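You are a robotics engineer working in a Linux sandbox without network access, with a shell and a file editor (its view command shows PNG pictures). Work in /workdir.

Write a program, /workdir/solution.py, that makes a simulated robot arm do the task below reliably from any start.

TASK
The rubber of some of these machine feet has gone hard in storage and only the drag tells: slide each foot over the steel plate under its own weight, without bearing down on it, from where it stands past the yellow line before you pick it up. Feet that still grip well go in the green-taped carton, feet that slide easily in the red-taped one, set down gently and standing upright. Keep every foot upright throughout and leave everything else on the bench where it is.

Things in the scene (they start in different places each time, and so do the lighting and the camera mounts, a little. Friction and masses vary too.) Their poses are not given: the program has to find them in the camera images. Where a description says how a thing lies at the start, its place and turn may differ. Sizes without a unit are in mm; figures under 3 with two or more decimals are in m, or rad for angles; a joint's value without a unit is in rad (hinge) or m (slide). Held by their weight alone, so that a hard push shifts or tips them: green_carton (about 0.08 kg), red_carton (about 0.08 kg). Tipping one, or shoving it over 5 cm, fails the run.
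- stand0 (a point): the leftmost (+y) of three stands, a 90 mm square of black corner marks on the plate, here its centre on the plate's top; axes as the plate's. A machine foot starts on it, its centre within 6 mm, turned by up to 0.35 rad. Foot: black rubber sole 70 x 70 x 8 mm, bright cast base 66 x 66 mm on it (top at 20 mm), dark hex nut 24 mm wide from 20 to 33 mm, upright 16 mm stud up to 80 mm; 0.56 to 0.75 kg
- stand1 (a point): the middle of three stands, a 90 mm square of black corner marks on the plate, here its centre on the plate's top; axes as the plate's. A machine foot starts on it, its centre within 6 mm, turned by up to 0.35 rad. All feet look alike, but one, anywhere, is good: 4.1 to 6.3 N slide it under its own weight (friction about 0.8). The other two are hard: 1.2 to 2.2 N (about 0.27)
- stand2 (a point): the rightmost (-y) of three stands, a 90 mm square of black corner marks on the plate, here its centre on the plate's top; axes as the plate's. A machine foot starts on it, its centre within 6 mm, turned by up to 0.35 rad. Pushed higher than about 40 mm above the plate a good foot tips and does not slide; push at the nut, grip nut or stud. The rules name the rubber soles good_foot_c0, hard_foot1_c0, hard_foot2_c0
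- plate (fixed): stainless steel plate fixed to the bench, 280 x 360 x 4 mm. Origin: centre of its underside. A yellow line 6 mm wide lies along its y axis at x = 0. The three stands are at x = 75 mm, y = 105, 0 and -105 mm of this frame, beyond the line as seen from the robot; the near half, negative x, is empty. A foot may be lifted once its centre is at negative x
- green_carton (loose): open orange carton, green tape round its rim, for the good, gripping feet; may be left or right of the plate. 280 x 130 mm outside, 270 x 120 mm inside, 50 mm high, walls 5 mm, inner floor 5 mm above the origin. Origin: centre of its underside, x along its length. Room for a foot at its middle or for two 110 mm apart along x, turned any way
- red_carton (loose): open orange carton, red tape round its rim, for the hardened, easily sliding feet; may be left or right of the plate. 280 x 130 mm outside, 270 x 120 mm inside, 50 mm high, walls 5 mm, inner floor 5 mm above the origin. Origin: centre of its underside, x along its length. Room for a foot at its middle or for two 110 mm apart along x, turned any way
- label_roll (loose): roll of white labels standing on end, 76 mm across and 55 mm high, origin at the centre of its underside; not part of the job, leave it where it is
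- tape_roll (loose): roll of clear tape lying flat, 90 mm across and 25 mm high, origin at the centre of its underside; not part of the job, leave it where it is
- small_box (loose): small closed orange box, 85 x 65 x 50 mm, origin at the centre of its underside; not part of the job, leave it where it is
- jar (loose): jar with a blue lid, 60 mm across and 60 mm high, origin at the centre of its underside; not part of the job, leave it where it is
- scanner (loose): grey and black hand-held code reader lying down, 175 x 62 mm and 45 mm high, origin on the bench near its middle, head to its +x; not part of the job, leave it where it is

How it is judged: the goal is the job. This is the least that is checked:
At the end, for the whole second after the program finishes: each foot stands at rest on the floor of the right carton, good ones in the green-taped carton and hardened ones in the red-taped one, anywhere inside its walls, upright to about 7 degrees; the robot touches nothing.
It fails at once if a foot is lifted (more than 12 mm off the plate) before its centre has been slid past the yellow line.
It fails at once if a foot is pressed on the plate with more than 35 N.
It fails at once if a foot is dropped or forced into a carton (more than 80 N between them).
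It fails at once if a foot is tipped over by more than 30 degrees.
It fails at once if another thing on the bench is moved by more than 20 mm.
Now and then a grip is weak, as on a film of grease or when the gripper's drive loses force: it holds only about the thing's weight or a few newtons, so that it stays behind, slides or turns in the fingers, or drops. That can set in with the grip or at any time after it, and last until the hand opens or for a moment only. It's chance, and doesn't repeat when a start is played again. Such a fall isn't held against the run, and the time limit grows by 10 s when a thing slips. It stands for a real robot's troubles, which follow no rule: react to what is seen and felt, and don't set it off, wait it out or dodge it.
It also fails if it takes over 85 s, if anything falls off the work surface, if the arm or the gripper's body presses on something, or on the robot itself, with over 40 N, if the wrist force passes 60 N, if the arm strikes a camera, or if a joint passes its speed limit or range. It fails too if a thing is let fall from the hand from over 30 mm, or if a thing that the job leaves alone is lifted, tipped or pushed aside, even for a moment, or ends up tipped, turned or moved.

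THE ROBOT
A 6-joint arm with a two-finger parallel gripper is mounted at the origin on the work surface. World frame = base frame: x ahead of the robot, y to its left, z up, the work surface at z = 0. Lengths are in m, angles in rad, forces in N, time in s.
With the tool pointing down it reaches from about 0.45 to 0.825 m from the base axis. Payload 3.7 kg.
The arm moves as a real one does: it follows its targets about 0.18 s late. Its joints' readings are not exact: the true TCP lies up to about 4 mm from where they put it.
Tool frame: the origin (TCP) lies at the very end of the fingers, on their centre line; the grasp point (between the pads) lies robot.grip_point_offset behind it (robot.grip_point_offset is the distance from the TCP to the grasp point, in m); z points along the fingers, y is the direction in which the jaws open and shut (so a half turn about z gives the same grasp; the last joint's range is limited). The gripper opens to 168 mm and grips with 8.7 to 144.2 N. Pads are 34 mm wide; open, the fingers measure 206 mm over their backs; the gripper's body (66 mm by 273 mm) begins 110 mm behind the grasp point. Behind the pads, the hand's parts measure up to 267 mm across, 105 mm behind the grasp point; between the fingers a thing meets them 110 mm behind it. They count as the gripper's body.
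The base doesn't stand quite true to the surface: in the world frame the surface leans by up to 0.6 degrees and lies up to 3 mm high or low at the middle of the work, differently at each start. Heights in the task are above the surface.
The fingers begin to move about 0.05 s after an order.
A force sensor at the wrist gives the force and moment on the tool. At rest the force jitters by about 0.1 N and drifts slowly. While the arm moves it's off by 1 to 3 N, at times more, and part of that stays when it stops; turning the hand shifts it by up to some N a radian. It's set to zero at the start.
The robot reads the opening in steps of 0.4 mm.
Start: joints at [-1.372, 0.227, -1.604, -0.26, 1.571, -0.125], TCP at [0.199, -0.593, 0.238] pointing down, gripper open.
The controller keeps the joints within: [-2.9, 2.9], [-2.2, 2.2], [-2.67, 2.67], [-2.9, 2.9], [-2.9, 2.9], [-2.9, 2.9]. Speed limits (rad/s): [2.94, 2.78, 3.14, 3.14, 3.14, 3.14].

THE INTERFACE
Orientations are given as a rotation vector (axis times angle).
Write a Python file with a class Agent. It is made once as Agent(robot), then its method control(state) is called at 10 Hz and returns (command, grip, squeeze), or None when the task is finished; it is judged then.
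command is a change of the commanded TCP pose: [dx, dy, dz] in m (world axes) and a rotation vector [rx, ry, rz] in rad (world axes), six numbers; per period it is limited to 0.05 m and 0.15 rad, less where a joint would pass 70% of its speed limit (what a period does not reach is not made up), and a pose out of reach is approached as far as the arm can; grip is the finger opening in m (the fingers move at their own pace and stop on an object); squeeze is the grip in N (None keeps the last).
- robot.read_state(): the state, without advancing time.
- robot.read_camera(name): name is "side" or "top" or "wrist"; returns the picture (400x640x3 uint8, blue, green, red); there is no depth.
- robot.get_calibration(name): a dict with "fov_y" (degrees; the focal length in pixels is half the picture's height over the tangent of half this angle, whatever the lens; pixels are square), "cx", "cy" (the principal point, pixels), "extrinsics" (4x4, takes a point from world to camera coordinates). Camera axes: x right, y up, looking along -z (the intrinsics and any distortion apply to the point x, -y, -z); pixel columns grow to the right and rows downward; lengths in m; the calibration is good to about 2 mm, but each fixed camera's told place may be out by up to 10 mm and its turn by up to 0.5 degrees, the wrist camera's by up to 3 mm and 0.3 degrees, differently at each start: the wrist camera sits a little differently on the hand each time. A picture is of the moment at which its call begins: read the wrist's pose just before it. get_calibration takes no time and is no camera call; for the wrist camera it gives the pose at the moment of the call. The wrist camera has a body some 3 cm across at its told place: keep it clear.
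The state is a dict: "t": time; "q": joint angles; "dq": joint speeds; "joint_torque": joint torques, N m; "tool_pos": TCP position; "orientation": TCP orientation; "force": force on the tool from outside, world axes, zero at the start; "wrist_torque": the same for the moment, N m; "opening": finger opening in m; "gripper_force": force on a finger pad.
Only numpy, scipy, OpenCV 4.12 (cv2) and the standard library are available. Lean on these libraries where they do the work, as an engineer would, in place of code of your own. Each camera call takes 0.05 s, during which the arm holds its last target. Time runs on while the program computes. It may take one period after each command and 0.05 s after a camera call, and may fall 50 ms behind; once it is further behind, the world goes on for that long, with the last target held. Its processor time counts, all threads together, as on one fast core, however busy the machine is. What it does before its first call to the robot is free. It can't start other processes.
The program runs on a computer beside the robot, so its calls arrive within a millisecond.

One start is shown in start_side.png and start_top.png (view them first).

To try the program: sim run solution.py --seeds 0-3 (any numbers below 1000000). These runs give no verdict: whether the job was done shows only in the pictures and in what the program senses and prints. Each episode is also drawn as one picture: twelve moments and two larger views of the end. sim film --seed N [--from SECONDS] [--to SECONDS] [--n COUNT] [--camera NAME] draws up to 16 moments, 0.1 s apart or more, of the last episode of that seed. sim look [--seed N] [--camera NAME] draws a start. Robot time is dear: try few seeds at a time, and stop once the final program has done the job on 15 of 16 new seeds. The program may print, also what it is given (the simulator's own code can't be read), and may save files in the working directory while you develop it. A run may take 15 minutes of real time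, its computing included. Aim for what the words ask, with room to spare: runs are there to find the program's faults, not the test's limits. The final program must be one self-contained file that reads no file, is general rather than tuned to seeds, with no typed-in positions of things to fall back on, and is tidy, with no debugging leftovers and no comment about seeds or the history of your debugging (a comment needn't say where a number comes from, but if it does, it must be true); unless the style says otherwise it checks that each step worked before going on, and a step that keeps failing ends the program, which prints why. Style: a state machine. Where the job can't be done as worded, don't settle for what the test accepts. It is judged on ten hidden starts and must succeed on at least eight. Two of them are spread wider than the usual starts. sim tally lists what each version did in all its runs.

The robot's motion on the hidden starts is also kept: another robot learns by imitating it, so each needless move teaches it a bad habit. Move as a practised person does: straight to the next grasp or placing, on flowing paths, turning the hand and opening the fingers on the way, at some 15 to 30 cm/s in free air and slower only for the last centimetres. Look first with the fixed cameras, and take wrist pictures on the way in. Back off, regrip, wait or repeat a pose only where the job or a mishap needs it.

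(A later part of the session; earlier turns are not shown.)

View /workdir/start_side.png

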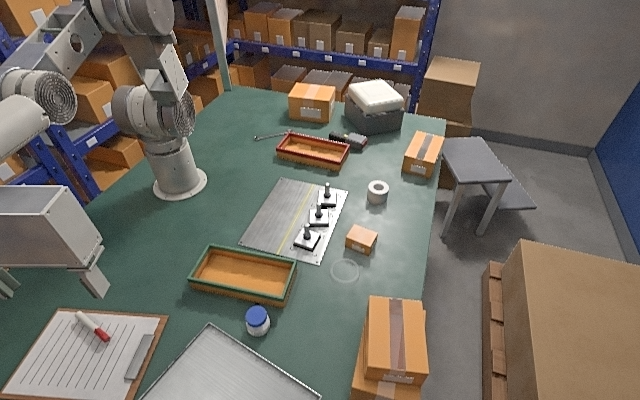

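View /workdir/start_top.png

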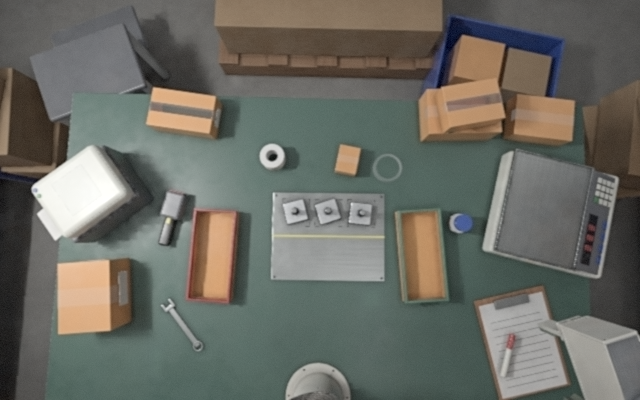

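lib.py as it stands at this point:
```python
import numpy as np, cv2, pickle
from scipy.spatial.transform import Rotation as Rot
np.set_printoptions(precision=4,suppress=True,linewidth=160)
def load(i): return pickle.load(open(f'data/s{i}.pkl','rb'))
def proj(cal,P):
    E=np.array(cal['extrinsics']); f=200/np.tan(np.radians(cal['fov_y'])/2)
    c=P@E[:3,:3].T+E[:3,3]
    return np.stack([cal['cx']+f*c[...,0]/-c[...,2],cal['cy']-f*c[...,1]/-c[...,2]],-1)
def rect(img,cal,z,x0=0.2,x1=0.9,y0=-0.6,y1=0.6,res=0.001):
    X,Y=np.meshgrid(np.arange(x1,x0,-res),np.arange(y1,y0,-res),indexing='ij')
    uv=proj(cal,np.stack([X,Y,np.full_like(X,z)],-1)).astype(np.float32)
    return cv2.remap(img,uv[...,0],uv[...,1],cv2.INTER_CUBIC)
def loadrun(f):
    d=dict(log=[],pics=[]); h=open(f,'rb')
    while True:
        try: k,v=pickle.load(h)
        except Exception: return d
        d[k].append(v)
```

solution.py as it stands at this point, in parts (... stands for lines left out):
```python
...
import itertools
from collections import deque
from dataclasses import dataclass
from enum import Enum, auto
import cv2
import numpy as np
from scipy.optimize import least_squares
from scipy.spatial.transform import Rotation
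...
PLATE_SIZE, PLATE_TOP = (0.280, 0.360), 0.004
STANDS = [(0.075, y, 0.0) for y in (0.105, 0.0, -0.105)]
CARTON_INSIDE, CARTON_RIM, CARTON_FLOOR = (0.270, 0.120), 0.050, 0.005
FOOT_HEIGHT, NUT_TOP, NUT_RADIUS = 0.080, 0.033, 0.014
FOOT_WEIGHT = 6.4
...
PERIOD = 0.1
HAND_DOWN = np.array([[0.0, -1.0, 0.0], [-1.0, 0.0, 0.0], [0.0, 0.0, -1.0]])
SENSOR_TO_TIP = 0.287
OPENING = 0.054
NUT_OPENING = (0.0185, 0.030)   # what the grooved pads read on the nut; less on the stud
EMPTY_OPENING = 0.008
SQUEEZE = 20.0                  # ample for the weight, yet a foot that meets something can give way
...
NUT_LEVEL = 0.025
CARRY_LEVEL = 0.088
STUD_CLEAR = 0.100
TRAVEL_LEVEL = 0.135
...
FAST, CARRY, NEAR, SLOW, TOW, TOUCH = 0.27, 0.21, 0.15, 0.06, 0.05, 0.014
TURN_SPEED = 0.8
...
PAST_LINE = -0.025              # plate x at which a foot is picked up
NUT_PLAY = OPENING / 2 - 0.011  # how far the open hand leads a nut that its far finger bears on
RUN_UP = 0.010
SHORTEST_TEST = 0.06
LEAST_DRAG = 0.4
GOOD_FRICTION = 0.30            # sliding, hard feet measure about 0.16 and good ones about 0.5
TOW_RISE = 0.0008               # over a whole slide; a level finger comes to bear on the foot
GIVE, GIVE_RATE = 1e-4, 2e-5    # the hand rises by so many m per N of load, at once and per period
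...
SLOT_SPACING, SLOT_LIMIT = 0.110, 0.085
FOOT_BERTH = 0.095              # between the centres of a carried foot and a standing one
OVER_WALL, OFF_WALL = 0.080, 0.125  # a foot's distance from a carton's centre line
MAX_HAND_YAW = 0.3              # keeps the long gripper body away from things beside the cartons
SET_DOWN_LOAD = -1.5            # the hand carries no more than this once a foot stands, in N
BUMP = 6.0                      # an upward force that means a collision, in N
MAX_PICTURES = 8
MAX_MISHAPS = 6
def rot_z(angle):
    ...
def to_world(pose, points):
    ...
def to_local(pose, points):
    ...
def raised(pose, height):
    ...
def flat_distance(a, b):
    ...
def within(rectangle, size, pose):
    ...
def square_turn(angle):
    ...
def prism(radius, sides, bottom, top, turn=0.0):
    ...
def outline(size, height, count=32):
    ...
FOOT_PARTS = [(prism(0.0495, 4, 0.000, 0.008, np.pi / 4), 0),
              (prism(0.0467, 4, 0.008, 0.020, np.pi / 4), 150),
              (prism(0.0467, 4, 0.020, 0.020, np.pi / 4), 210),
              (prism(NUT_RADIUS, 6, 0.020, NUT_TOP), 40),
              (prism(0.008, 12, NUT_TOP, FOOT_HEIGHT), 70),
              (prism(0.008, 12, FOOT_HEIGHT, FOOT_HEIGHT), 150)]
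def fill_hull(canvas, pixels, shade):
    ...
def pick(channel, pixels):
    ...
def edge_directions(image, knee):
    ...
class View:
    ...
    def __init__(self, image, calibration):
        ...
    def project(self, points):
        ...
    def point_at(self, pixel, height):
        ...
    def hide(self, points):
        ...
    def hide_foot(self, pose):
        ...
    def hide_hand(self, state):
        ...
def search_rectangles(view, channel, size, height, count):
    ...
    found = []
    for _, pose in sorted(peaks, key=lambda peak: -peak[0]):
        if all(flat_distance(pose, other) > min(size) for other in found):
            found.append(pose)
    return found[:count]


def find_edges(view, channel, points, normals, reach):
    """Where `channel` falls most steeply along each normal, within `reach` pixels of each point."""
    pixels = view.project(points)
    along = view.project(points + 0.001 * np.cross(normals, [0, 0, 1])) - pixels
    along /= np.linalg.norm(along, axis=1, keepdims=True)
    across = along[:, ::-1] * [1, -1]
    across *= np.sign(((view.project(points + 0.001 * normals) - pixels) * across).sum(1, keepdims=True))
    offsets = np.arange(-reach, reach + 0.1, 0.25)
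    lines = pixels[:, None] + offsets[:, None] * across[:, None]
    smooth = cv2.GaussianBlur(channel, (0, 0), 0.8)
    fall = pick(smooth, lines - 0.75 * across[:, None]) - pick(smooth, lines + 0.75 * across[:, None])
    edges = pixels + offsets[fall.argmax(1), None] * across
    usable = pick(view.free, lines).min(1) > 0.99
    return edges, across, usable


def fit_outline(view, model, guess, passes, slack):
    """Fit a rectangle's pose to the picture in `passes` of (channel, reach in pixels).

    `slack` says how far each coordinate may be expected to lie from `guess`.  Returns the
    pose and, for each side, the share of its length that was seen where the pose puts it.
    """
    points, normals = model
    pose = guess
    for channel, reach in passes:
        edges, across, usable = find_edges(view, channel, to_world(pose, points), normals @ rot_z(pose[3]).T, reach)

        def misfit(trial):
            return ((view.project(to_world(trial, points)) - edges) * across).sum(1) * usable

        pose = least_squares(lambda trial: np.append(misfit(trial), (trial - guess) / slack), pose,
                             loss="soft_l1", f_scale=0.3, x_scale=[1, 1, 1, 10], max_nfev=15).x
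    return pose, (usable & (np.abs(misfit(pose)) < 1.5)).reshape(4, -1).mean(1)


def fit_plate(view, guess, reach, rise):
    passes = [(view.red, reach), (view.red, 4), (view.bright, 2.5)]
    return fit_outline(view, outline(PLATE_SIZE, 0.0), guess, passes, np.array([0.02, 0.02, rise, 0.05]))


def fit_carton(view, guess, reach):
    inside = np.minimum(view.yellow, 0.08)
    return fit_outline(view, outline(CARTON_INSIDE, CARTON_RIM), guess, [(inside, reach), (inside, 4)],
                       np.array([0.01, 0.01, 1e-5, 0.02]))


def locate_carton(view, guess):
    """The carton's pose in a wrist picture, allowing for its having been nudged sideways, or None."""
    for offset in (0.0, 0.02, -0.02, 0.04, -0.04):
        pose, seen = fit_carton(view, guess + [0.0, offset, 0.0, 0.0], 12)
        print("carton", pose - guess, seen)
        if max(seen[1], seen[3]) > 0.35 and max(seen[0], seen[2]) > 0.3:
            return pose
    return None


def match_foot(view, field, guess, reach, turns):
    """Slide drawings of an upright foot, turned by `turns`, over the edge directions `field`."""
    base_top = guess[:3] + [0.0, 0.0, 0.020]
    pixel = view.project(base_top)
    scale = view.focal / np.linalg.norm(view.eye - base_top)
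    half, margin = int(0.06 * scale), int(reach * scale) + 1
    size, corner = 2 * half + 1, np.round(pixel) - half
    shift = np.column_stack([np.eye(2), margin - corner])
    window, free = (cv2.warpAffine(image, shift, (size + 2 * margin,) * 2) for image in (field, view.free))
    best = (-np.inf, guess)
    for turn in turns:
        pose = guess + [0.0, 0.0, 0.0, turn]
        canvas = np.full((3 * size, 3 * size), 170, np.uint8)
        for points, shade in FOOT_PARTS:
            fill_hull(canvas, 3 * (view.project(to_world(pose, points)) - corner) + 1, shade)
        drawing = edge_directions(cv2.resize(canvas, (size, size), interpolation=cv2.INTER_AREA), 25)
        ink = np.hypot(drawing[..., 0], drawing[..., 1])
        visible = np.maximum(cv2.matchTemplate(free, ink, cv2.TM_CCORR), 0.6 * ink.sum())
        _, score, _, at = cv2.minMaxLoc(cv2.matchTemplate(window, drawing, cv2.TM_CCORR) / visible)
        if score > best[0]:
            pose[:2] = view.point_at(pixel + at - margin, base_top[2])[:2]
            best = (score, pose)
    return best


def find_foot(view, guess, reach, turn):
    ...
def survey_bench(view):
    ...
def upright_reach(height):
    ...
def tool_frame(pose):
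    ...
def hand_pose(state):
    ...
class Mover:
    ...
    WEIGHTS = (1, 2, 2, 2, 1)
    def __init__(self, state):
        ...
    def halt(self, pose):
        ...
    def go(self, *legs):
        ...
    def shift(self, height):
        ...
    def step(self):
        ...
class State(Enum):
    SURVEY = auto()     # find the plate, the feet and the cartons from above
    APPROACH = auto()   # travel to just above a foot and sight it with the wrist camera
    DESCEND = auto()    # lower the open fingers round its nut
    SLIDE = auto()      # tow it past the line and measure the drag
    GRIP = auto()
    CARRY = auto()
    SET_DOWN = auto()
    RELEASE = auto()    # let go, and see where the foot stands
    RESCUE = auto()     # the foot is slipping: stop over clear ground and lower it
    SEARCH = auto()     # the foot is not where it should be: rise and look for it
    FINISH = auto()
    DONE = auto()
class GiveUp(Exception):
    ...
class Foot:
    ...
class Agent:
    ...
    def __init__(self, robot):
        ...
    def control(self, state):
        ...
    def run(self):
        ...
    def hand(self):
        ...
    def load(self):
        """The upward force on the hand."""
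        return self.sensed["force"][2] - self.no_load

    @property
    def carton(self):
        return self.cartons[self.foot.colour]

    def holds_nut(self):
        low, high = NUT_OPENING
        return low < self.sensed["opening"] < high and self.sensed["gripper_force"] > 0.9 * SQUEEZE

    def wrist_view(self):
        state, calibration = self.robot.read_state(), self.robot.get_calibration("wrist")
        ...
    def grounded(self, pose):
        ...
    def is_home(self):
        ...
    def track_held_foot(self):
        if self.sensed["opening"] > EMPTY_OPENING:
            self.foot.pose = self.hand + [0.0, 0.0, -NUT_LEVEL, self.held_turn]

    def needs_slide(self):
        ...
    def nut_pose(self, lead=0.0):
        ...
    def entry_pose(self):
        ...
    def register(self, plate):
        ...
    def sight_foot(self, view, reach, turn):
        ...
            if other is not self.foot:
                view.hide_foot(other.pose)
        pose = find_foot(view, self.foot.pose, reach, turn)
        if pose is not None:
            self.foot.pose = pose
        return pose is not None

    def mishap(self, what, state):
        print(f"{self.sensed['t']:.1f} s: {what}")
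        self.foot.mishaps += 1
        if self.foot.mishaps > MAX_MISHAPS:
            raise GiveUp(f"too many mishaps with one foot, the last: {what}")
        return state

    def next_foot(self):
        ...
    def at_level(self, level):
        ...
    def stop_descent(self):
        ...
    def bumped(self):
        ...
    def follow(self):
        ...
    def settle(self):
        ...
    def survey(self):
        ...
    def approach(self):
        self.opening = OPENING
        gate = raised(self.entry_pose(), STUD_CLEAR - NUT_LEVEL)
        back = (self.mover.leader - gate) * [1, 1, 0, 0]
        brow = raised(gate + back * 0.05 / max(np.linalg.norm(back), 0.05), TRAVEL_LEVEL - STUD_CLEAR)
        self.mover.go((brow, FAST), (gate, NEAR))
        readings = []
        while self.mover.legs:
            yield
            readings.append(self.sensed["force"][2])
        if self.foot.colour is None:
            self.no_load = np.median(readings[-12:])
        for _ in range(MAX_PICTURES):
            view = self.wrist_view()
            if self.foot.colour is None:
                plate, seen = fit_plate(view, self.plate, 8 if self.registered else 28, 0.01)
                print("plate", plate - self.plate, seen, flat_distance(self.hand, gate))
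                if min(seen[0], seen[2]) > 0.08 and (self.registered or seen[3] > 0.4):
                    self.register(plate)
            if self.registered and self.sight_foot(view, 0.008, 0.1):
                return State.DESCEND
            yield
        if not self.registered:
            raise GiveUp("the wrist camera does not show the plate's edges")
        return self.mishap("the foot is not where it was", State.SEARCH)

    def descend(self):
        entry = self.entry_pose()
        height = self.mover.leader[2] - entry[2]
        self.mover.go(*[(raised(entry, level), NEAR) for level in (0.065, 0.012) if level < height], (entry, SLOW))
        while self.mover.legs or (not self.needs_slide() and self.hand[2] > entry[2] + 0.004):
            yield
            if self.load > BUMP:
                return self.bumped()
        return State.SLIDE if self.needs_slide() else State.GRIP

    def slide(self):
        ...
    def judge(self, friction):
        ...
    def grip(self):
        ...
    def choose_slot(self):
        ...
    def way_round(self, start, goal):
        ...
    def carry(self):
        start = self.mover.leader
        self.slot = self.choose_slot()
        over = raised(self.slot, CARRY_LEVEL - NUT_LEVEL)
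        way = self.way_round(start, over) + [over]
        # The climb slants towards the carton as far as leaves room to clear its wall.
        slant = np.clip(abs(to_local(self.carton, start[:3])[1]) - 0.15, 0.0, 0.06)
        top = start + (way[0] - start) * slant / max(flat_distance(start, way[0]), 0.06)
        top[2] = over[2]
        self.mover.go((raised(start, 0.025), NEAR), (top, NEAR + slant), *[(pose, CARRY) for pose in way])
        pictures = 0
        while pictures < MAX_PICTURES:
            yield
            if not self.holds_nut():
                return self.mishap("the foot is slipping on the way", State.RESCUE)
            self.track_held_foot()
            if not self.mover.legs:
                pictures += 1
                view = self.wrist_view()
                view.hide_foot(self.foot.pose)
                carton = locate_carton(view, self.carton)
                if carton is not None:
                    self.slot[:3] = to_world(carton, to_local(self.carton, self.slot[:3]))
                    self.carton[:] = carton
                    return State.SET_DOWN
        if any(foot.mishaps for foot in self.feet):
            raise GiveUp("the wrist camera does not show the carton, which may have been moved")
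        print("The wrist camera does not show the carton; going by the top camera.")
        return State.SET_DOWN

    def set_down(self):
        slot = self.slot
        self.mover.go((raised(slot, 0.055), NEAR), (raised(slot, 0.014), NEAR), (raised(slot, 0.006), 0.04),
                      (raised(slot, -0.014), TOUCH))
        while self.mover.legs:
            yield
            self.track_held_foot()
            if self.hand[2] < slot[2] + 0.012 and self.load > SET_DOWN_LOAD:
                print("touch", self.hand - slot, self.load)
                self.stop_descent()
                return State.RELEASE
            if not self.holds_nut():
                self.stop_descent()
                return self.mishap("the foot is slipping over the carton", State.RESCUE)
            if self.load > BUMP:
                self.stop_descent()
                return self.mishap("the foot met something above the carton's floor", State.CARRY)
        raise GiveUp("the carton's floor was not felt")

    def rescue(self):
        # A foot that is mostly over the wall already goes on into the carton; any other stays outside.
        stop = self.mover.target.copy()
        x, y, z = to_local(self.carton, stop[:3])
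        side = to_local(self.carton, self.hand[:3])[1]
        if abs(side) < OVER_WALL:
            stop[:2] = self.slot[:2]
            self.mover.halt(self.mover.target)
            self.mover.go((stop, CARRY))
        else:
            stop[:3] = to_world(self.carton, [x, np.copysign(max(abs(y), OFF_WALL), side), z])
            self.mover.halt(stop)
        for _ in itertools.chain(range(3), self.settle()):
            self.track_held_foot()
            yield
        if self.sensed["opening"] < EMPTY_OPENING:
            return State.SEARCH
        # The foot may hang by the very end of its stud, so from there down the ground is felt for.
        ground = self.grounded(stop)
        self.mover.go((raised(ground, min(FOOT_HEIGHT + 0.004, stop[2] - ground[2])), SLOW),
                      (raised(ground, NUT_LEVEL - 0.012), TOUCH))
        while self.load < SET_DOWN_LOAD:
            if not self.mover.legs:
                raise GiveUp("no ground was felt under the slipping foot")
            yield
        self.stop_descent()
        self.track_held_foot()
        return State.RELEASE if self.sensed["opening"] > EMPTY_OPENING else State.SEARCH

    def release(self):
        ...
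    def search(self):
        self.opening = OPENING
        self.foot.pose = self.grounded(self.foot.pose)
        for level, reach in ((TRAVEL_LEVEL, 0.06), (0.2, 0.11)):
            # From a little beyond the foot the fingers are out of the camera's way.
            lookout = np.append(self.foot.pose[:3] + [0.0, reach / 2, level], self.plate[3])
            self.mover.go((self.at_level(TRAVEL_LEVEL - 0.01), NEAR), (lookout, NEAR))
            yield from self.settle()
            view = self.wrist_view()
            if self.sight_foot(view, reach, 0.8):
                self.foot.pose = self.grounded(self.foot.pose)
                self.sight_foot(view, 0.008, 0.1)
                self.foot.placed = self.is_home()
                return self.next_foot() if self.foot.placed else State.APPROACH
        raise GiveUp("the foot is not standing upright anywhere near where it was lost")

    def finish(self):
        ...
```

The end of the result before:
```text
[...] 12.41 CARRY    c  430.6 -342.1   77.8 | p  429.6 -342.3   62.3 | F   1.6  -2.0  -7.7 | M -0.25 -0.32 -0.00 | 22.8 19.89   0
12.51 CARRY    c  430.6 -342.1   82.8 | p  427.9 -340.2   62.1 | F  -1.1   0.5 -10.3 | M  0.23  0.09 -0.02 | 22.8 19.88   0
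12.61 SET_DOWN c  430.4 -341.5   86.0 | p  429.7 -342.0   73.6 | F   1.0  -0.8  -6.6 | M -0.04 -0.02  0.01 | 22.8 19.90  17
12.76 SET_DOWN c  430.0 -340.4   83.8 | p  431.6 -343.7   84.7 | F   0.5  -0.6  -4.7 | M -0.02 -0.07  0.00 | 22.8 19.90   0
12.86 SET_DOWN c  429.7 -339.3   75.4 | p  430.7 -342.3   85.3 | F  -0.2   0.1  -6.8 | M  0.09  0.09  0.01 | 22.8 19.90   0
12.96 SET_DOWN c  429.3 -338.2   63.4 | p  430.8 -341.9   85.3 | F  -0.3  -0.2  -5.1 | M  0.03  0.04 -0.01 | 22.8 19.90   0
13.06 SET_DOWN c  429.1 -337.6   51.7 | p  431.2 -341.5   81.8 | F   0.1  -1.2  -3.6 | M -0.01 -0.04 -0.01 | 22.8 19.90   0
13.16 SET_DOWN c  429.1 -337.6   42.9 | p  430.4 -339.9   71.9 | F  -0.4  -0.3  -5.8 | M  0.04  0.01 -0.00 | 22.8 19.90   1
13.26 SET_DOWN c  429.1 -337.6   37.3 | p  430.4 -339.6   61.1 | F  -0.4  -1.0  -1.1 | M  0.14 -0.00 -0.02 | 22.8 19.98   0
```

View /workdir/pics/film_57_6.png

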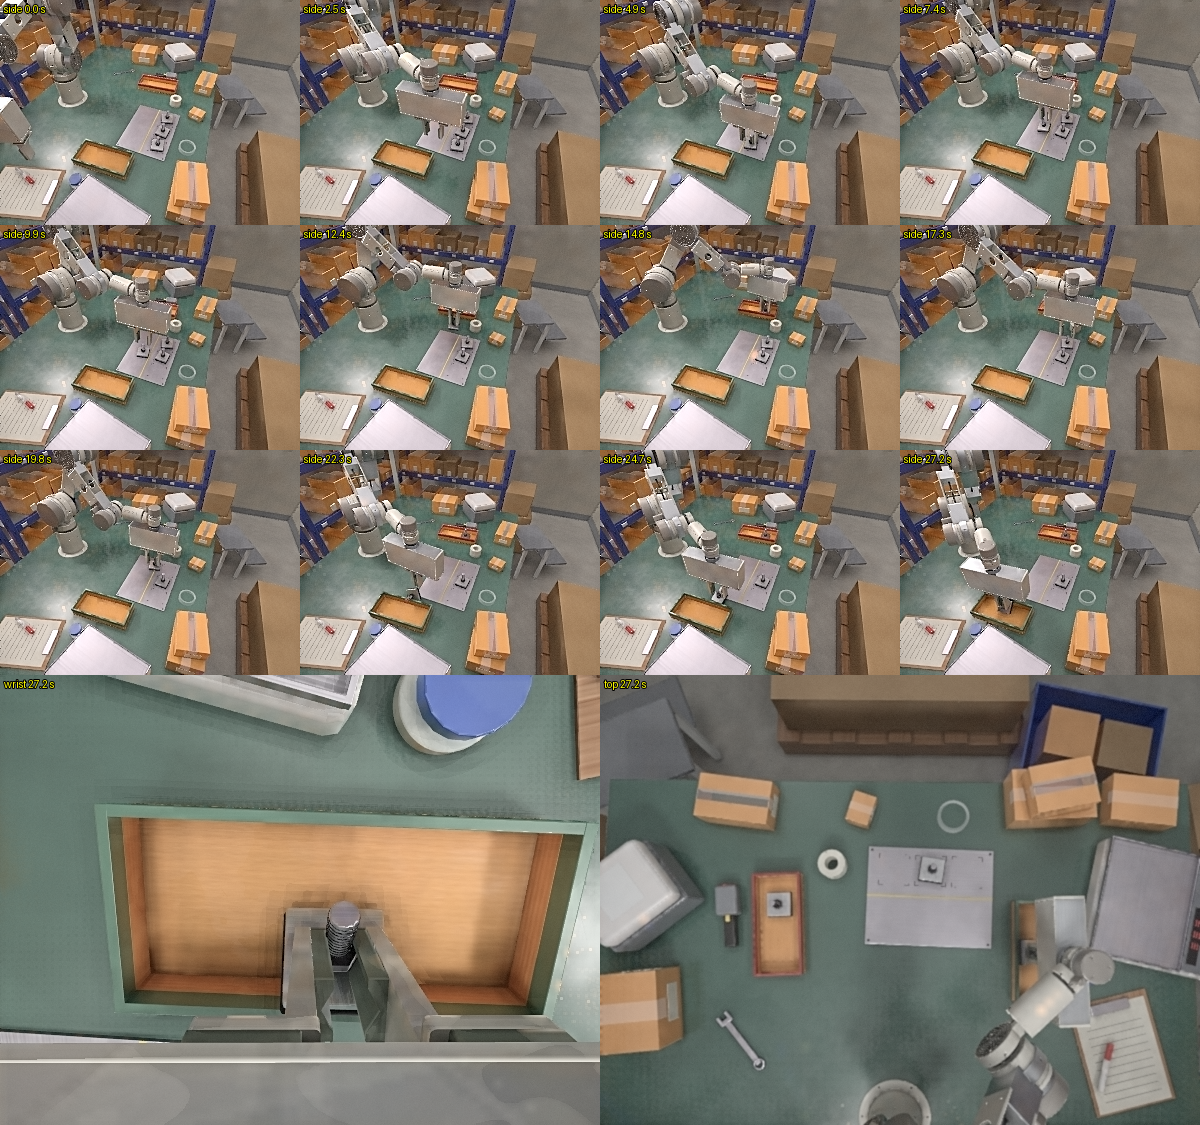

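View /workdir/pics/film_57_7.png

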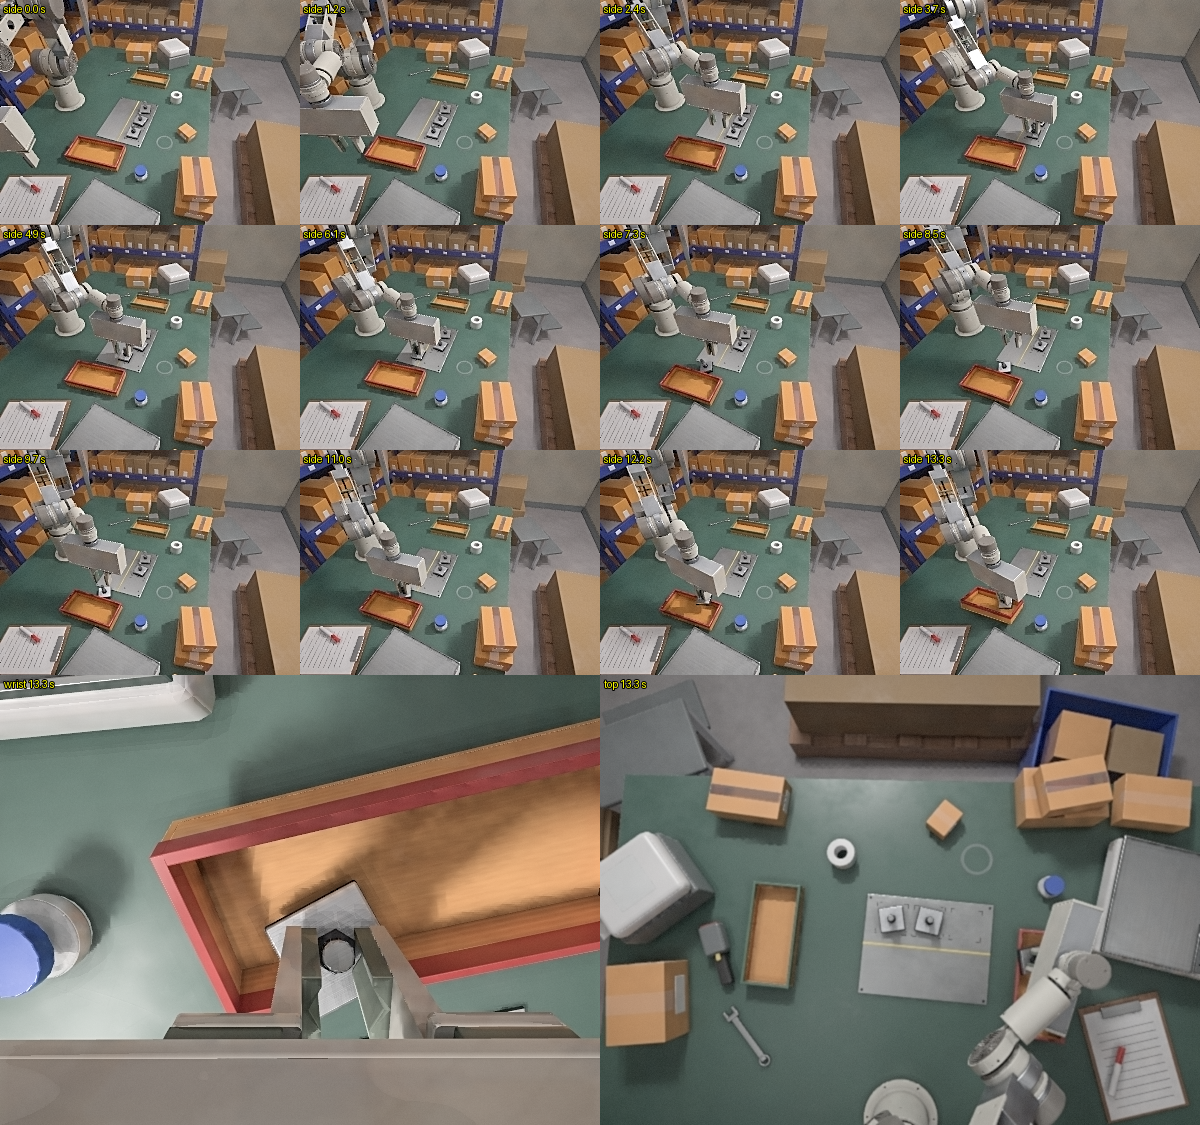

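```bash
cd /workdir; python3 - <<'E'
s=open('solution.py').read()
a=s.index('def locate_carton('); b=s.index('def match_foot(')
s=s[:a]+'''def locate_carton(view, guess):
    """The carton's pose in a wrist picture, even if it has been knocked some way from `guess`, or None."""
    step, rim, band, reach = 0.002, 3, 10, 35
    nx, ny = (round(length / step / 2) + rim for length in CARTON_INSIDE)
    pattern = np.full((2 * nx, 2 * ny), -2.0, np.float32)
    pattern[rim:-rim, rim:-rim] = 1.0
    pattern[rim + band:-rim - band, rim + band:-rim - band] = 0.0
    xs, ys = np.meshgrid(*(step * (np.arange(-n - reach, n + reach) + 0.5) for n in (nx, ny)), indexing="ij")
    grid = np.dstack([xs, ys, np.full_like(xs, CARTON_RIM)])
    orange = np.clip((view.yellow - 0.06) / 0.02, -1, 1) * view.free
    matches = []
    for turn in np.linspace(-0.3, 0.3, 13):
        pose = guess + [0.0, 0.0, 0.0, turn]
        flat = pick(orange, view.project(to_world(pose, grid)))
        _, score, _, (j, i) = cv2.minMaxLoc(cv2.matchTemplate(flat, pattern, cv2.TM_CCORR))
        matches.append((score, np.append(to_world(pose, [step * (i - reach), step * (j - reach), 0.0]), pose[3])))
    pose, seen = fit_carton(view, max(matches, key=lambda match: match[0])[1], 6)
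    print("carton", pose - guess, seen)
    return pose if max(seen[1], seen[3]) > 0.35 and max(seen[0], seen[2]) > 0.3 else None


'''+s[b:]
s=s.replace('''def find_edges(view, channel, points, normals, reach):
    """Where `channel` falls most steeply along each normal, within `reach` pixels of each point."""''','''def find_edges(view, channel, points, normals, reach, least):
    """Where `channel` falls most along each normal, within `reach` pixels and by more than `least`."""''')
s=s.replace("usable = pick(view.free, lines).min(1) > 0.99","usable = (pick(view.free, lines).min(1) > 0.99) & (fall.max(1) > least)")
s=s.replace("(channel, reach in pixels).","(channel, reach in pixels, least fall).").replace("for channel, reach in passes:","for channel, reach, least in passes:")
s=s.replace('''        edges, across, usable = find_edges(view, channel, to_world(pose, points), normals @ rot_z(pose[3]).T, reach)
''','''        edges, across, usable = find_edges(view, channel, to_world(pose, points), normals @ rot_z(pose[3]).T,
                                           reach, least)
''')
s=s.replace("[(view.red, reach), (view.red, 4), (view.bright, 2.5)]","[(view.red, reach, 0.002), (view.red, 4, 0.002), (view.bright, 2.5, 3.0)]")
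s=s.replace('''    return fit_outline(view, outline(CARTON_INSIDE, CARTON_RIM), guess, [(inside, reach), (inside, 4)],
                       np.array([0.01, 0.01, 1e-5, 0.02]))''','''    passes = [(inside, reach, 0.005), (inside, 4, 0.005)]
    return fit_outline(view, outline(CARTON_INSIDE, CARTON_RIM), guess, passes, np.array([0.01, 0.01, 1e-5, 0.02]))''')
open('solution.py','w').write(s)
E
cat > t2.py <<'E'
from lib import *
import solution as S, glob, time
S.print=lambda *a:None
rng=np.random.default_rng(0); ims=[]
for f in sorted(glob.glob('data/r_143*')+glob.glob('data/r_1452*')):
    d=loadrun(f)
    if not d['pics']: continue
    n,im,c,st,tag,fp=d['pics'][0]; plate,cartons,feet=S.survey_bench(S.View(im,c))
    z=[p for p in d['pics'] if p[4]=='GRIP']
    if not z: continue
    z=z[0][5][2]-0.004
    for n,im,c,st,tag,fp in d['pics']:
        if tag not in('CARRY','SEARCH'): continue
        v=S.View(im,c); v.hide_hand(st); h=S.hand_pose(st)
        if tag=='CARRY': v.hide_foot(S.raised(h,-0.025))
        g=min(cartons.values(),key=lambda c:S.flat_distance(c,h)).copy(); g[2]=z
        t=time.process_time(); p0=S.locate_carton(v,g); t=time.process_time()-t
        r=[S.locate_carton(v,g+rng.uniform(-1,1,4)*[.03,.03,0,.2]) for k in range(6)]
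        print(f[-10:],tag,None if p0 is None else p0-g,round(t,3),[None if p is None else -1 if p0 is None else round(S.flat_distance(p,p0)*1e3) for p in r])
        im=im.copy()
        if p0 is not None:
            for u in v.project(S.to_world(p0,S.outline(S.CARTON_INSIDE,.05)[0])): cv2.circle(im,tuple(int(x) for x in u),2,(255,255,0),-1)
        ims.append(cv2.resize(im,(480,300)))
ims+= [ims[0]*0]*(-len(ims)%4)
cv2.imwrite('m.png',np.vstack([np.hstack(ims[i:i+4]) for i in range(0,len(ims),4)]))
E
python3 t2.py
```

View /workdir/m.png

```text
756335.pkl CARRY [ 0.0025 -0.0043 -0.     -0.0044] 0.041 [0, 0, 0, 0, 0, 0]
756335.pkl CARRY [ 0.0032 -0.0047 -0.      0.0057] 0.039 [0, 0, 0, 0, 0, 0]
756335.pkl CARRY [-0.002  -0.0088 -0.      0.0068] 0.042 [0, 0, 0, 0, 0, 0]
756385.pkl CARRY [-0.0003 -0.0001 -0.      0.0012] 0.04 [0, 0, 0, 0, 0, 0]
756385.pkl CARRY [-0.0051 -0.0057  0.      0.0167] 0.044 [0, 0, 0, 0, 0, 0]
756385.pkl CARRY [-0.007  -0.0048  0.      0.0193] 0.042 [0, 0, 0, 0, 0, 0]
756549.pkl CARRY [-0.0018  0.0003 -0.      0.0202] 0.042 [0, 0, 0, 0, 0, 0]
756549.pkl CARRY [-0.0103  0.0006 -0.      0.0168] 0.039 [0, 0, 0, 0, 0, 0]
756549.pkl CARRY [-0.0136 -0.0205  0.      0.018 ] 0.042 [21, 0, 21, 21, 21, 21]
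757112.pkl CARRY [-0.0016  0.0093 -0.      0.0221] 0.044 [1, 1, 1, 1, 1, 1]
757112.pkl CARRY [-0.0032  0.003  -0.      0.0092] 0.04 [22, 0, 22, 0, 0, 22]
757112.pkl CARRY [-0.0029  0.0105 -0.      0.0137] 0.044 [0, 0, 0, 0, 0, 0]
870053.pkl SEARCH [-0.0075 -0.0366 -0.     -0.0806] 0.039 [0, 0, 0, 0, 0, 0]
870053.pkl CARRY [-0.0076 -0.0358 -0.     -0.0558] 0.041 [0, 0, 0, 0, 0, 0]
870053.pkl CARRY [-0.0111 -0.0296 -0.     -0.0644] 0.04 [0, 0, 0, 0, 0, 0]
903963.pkl SEARCH None 0.035 [None, None, None, None, None, None]
903963.pkl CARRY [ 0.0005  0.0004 -0.      0.003 ] 0.041 [0, 0, 0, 0, 0, 0]
903963.pkl SEARCH [ 0.0002 -0.0216 -0.     -0.0317] 0.04 [0, 0, 0, 0, 0, 0]
903963.pkl CARRY [ 0.0003 -0.0204 -0.     -0.0318] 0.042 [0, 0, 0, 0, 0, 0]
```

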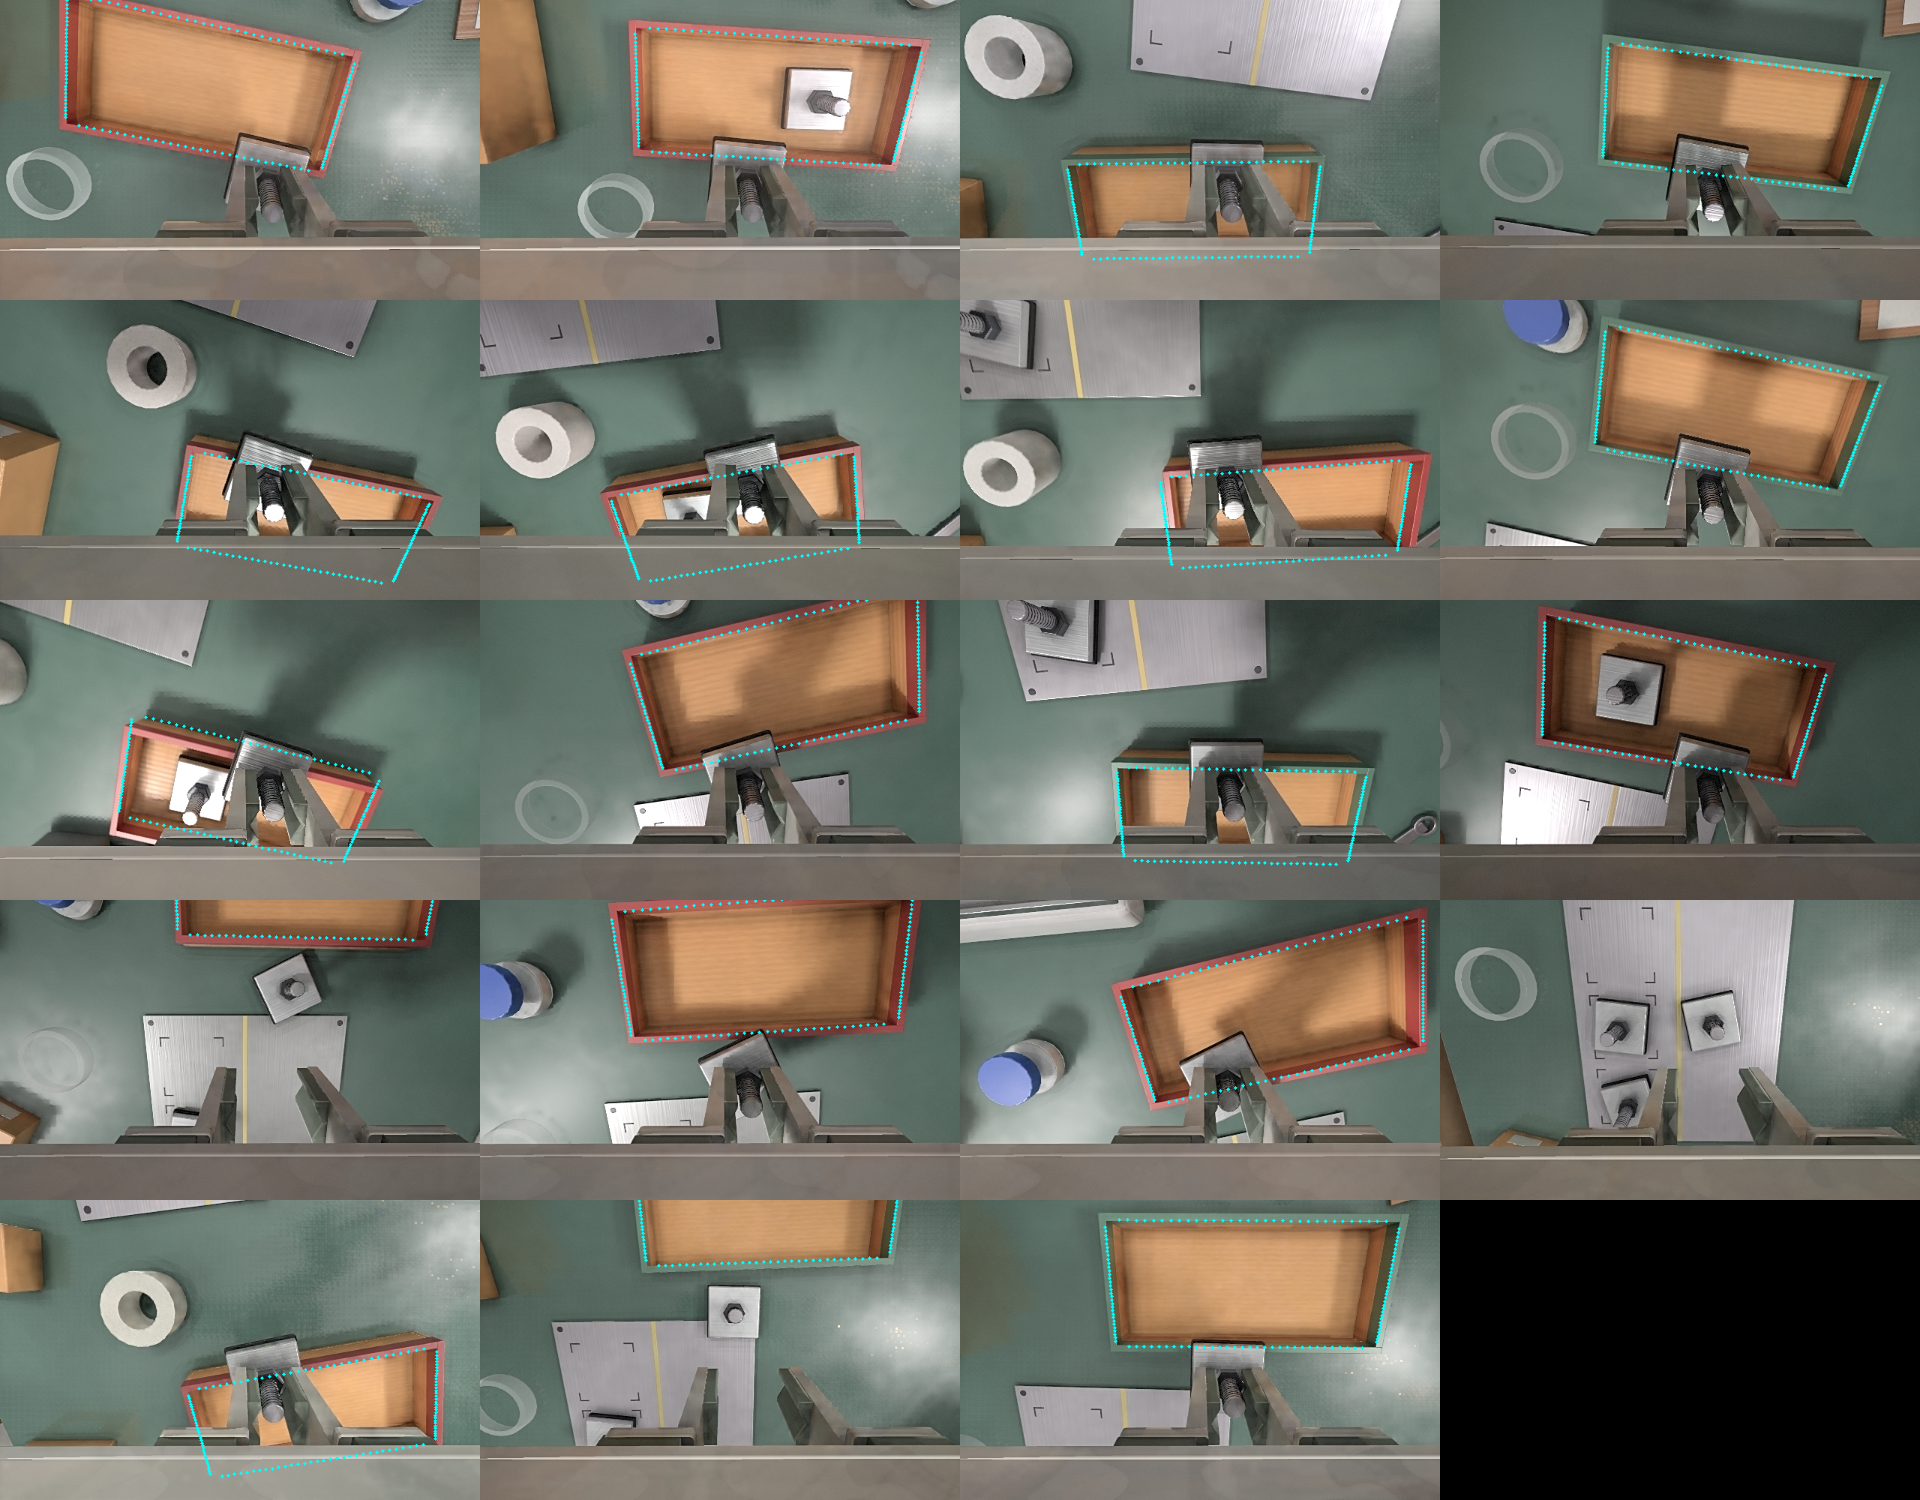

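```bash
cd /workdir; python3 - <<'E'
s=open('solution.py').read()
s=s.replace('''def locate_carton(view, guess):
    """The carton's pose in a wrist picture, even if it has been knocked some way from `guess`, or None."""
    step, rim, band, reach = 0.002, 3, 10, 35
''','''def locate_carton(view, guess, reach, turn):
    """The carton's pose in a wrist picture, within `reach` and `turn` of `guess`, or None."""
    step, rim, band = 0.002, 3, 10
    margin = round(reach / step)
''').replace("np.arange(-n - reach, n + reach)","np.arange(-n - margin, n + margin)").replace("[step * (i - reach), step * (j - reach), 0.0]","[step * (i - margin), step * (j - margin), 0.0]")
s=s.replace('''    orange = np.clip((view.yellow - 0.06) / 0.02, -1, 1) * view.free
''','''    # Opening the picture removes the narrow orange strip that is the outside of the near wall.
    orange = np.where(view.free > 0, np.clip((view.yellow - 0.06) / 0.02, -1, 1), 1)
    orange = cv2.morphologyEx(orange, cv2.MORPH_OPEN, np.ones((17, 17), np.uint8)) * view.free
''').replace('''    for turn in np.linspace(-0.3, 0.3, 13):
        pose = guess + [0.0, 0.0, 0.0, turn]
        flat''','''    for yaw in np.arange(-turn, turn + 0.01, 0.05):
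        pose = guess + [0.0, 0.0, 0.0, yaw]
        flat''')
s=s.replace('''    def mishap(self, what, state):''','''    def sight_carton(self, view):
        """Update the pose of the foot's carton from a wrist picture, and say whether it was seen."""
        for foot in self.feet:
            view.hide_foot(foot.pose)
        pose = locate_carton(view, self.carton, *((0.07, 0.3) if self.disturbed else (0.01, 0.0)))
        if pose is not None:
            for foot in self.feet:
                if foot.placed and foot.colour == self.foot.colour and self.disturbed:
                    foot.pose = find_foot(view, foot.pose, 0.03, 0.3) if False else foot.pose
            self.carton[:] = pose
        return pose is not None

    def mishap(self, what, state):''').replace('''            for foot in self.feet:
                if foot.placed and foot.colour == self.foot.colour and self.disturbed:
                    foot.pose = find_foot(view, foot.pose, 0.03, 0.3) if False else foot.pose
''','')
s=s.replace('''    def holds_nut(self):''','''    @property
    def disturbed(self):
        """Whether a mishap may have moved a carton."""
        return any(foot.mishaps for foot in self.feet)

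    def holds_foot(self):
        return self.sensed["opening"] > EMPTY_OPENING and self.sensed["gripper_force"] > 0.5

    def holds_nut(self):''')
s=s.replace('''                view = self.wrist_view()
                view.hide_foot(self.foot.pose)
                carton = locate_carton(view, self.carton)
                if carton is not None:
                    self.slot[:3] = to_world(carton, to_local(self.carton, self.slot[:3]))
                    self.carton[:] = carton
                    return State.SET_DOWN
        if any(foot.mishaps for foot in self.feet):''','''                if self.sight_carton(self.wrist_view()):
                    self.slot = self.choose_slot()
                    return State.SET_DOWN
        if self.disturbed:''')
s=s.replace('''        if self.sensed["opening"] > EMPTY_OPENING:
            self.foot.pose = self.hand''','''        if self.holds_foot():
            self.foot.pose = self.hand''').replace('''        if self.sensed["opening"] < EMPTY_OPENING:
            return State.SEARCH''','''        if not self.holds_foot():
            return State.SEARCH''').replace('''State.RELEASE if self.sensed["opening"] > EMPTY_OPENING else''','''State.RELEASE if self.holds_foot() else''')
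s=s.replace('''            if self.load > BUMP:
                self.stop_descent()''','''            if self.load > 0.0:
                self.stop_descent()''')
s=s.replace('''                self.sight_foot(view, 0.008, 0.1)
                self.foot.placed''','''                self.sight_foot(view, 0.008, 0.1)
                if self.foot.colour is not None:
                    self.sight_carton(view)
                self.foot.placed''')
open('solution.py','w').write(s)
E
sed -i 's/S.locate_carton(v,g)/S.locate_carton(v,g,.07,.3)/; s/\[.03,.03,0,.2\])/[.03,.03,0,.2],.07,.3)/' t2.py; python3 t2.py
```

```text
756335.pkl CARRY [ 0.0025 -0.0043 -0.     -0.0044] 0.047 [0, 0, 0, 0, 0, 0]
756335.pkl CARRY [ 0.0032 -0.0047 -0.      0.0058] 0.04 [0, 0, 0, 0, 0, 0]
756335.pkl CARRY [-0.002  -0.0088 -0.      0.0068] 0.04 [0, 0, 0, 0, 0, 0]
756385.pkl CARRY [-0.0003 -0.0001 -0.      0.0012] 0.042 [0, 0, 0, 0, 0, 0]
756385.pkl CARRY [-0.0051 -0.0057  0.      0.0167] 0.041 [0, 0, 0, 0, 0, 0]
756385.pkl CARRY [-0.007  -0.0048  0.      0.0193] 0.039 [0, 0, 0, 0, 0, 0]
756549.pkl CARRY [-0.0018  0.0003 -0.      0.0202] 0.042 [0, 0, 0, 0, 0, 0]
756549.pkl CARRY [-0.0103  0.0006 -0.      0.0168] 0.04 [0, 0, 0, 0, 0, 0]
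756549.pkl CARRY [-0.0128  0.0006  0.      0.0192] 0.039 [0, 0, 0, 0, 0, 0]
757112.pkl CARRY [ 0.0089  0.0104 -0.      0.0159] 0.039 [0, 0, 0, 0, 0, 0]
757112.pkl CARRY [-0.0032  0.003  -0.      0.0092] 0.04 [0, 0, 0, 0, 0, 0]
757112.pkl CARRY [-0.0029  0.0105 -0.      0.0137] 0.039 [0, 0, 0, 0, 0, 0]
870053.pkl SEARCH [ 0.0014 -0.0373 -0.     -0.0808] 0.039 [0, 9, 0, 0, 9, 0]
870053.pkl CARRY [ 0.0018 -0.0363 -0.     -0.0612] 0.039 [9, 0, 0, 10, 0, None]
870053.pkl CARRY [ 0.0038 -0.0307 -0.     -0.0628] 0.044 [0, 0, 0, 0, 0, 0]
903963.pkl SEARCH None 0.038 [None, None, None, None, None, None]
903963.pkl CARRY [ 0.0005  0.0004 -0.      0.0024] 0.043 [0, 0, 0, 0, 0, 0]
903963.pkl SEARCH [ 0.0002 -0.0216 -0.     -0.0317] 0.043 [0, 0, 0, 0, 0, 0]
903963.pkl CARRY [ 0.0003 -0.0204 -0.     -0.0318] 0.038 [0, 0, 0, 0, 0, 0]
```

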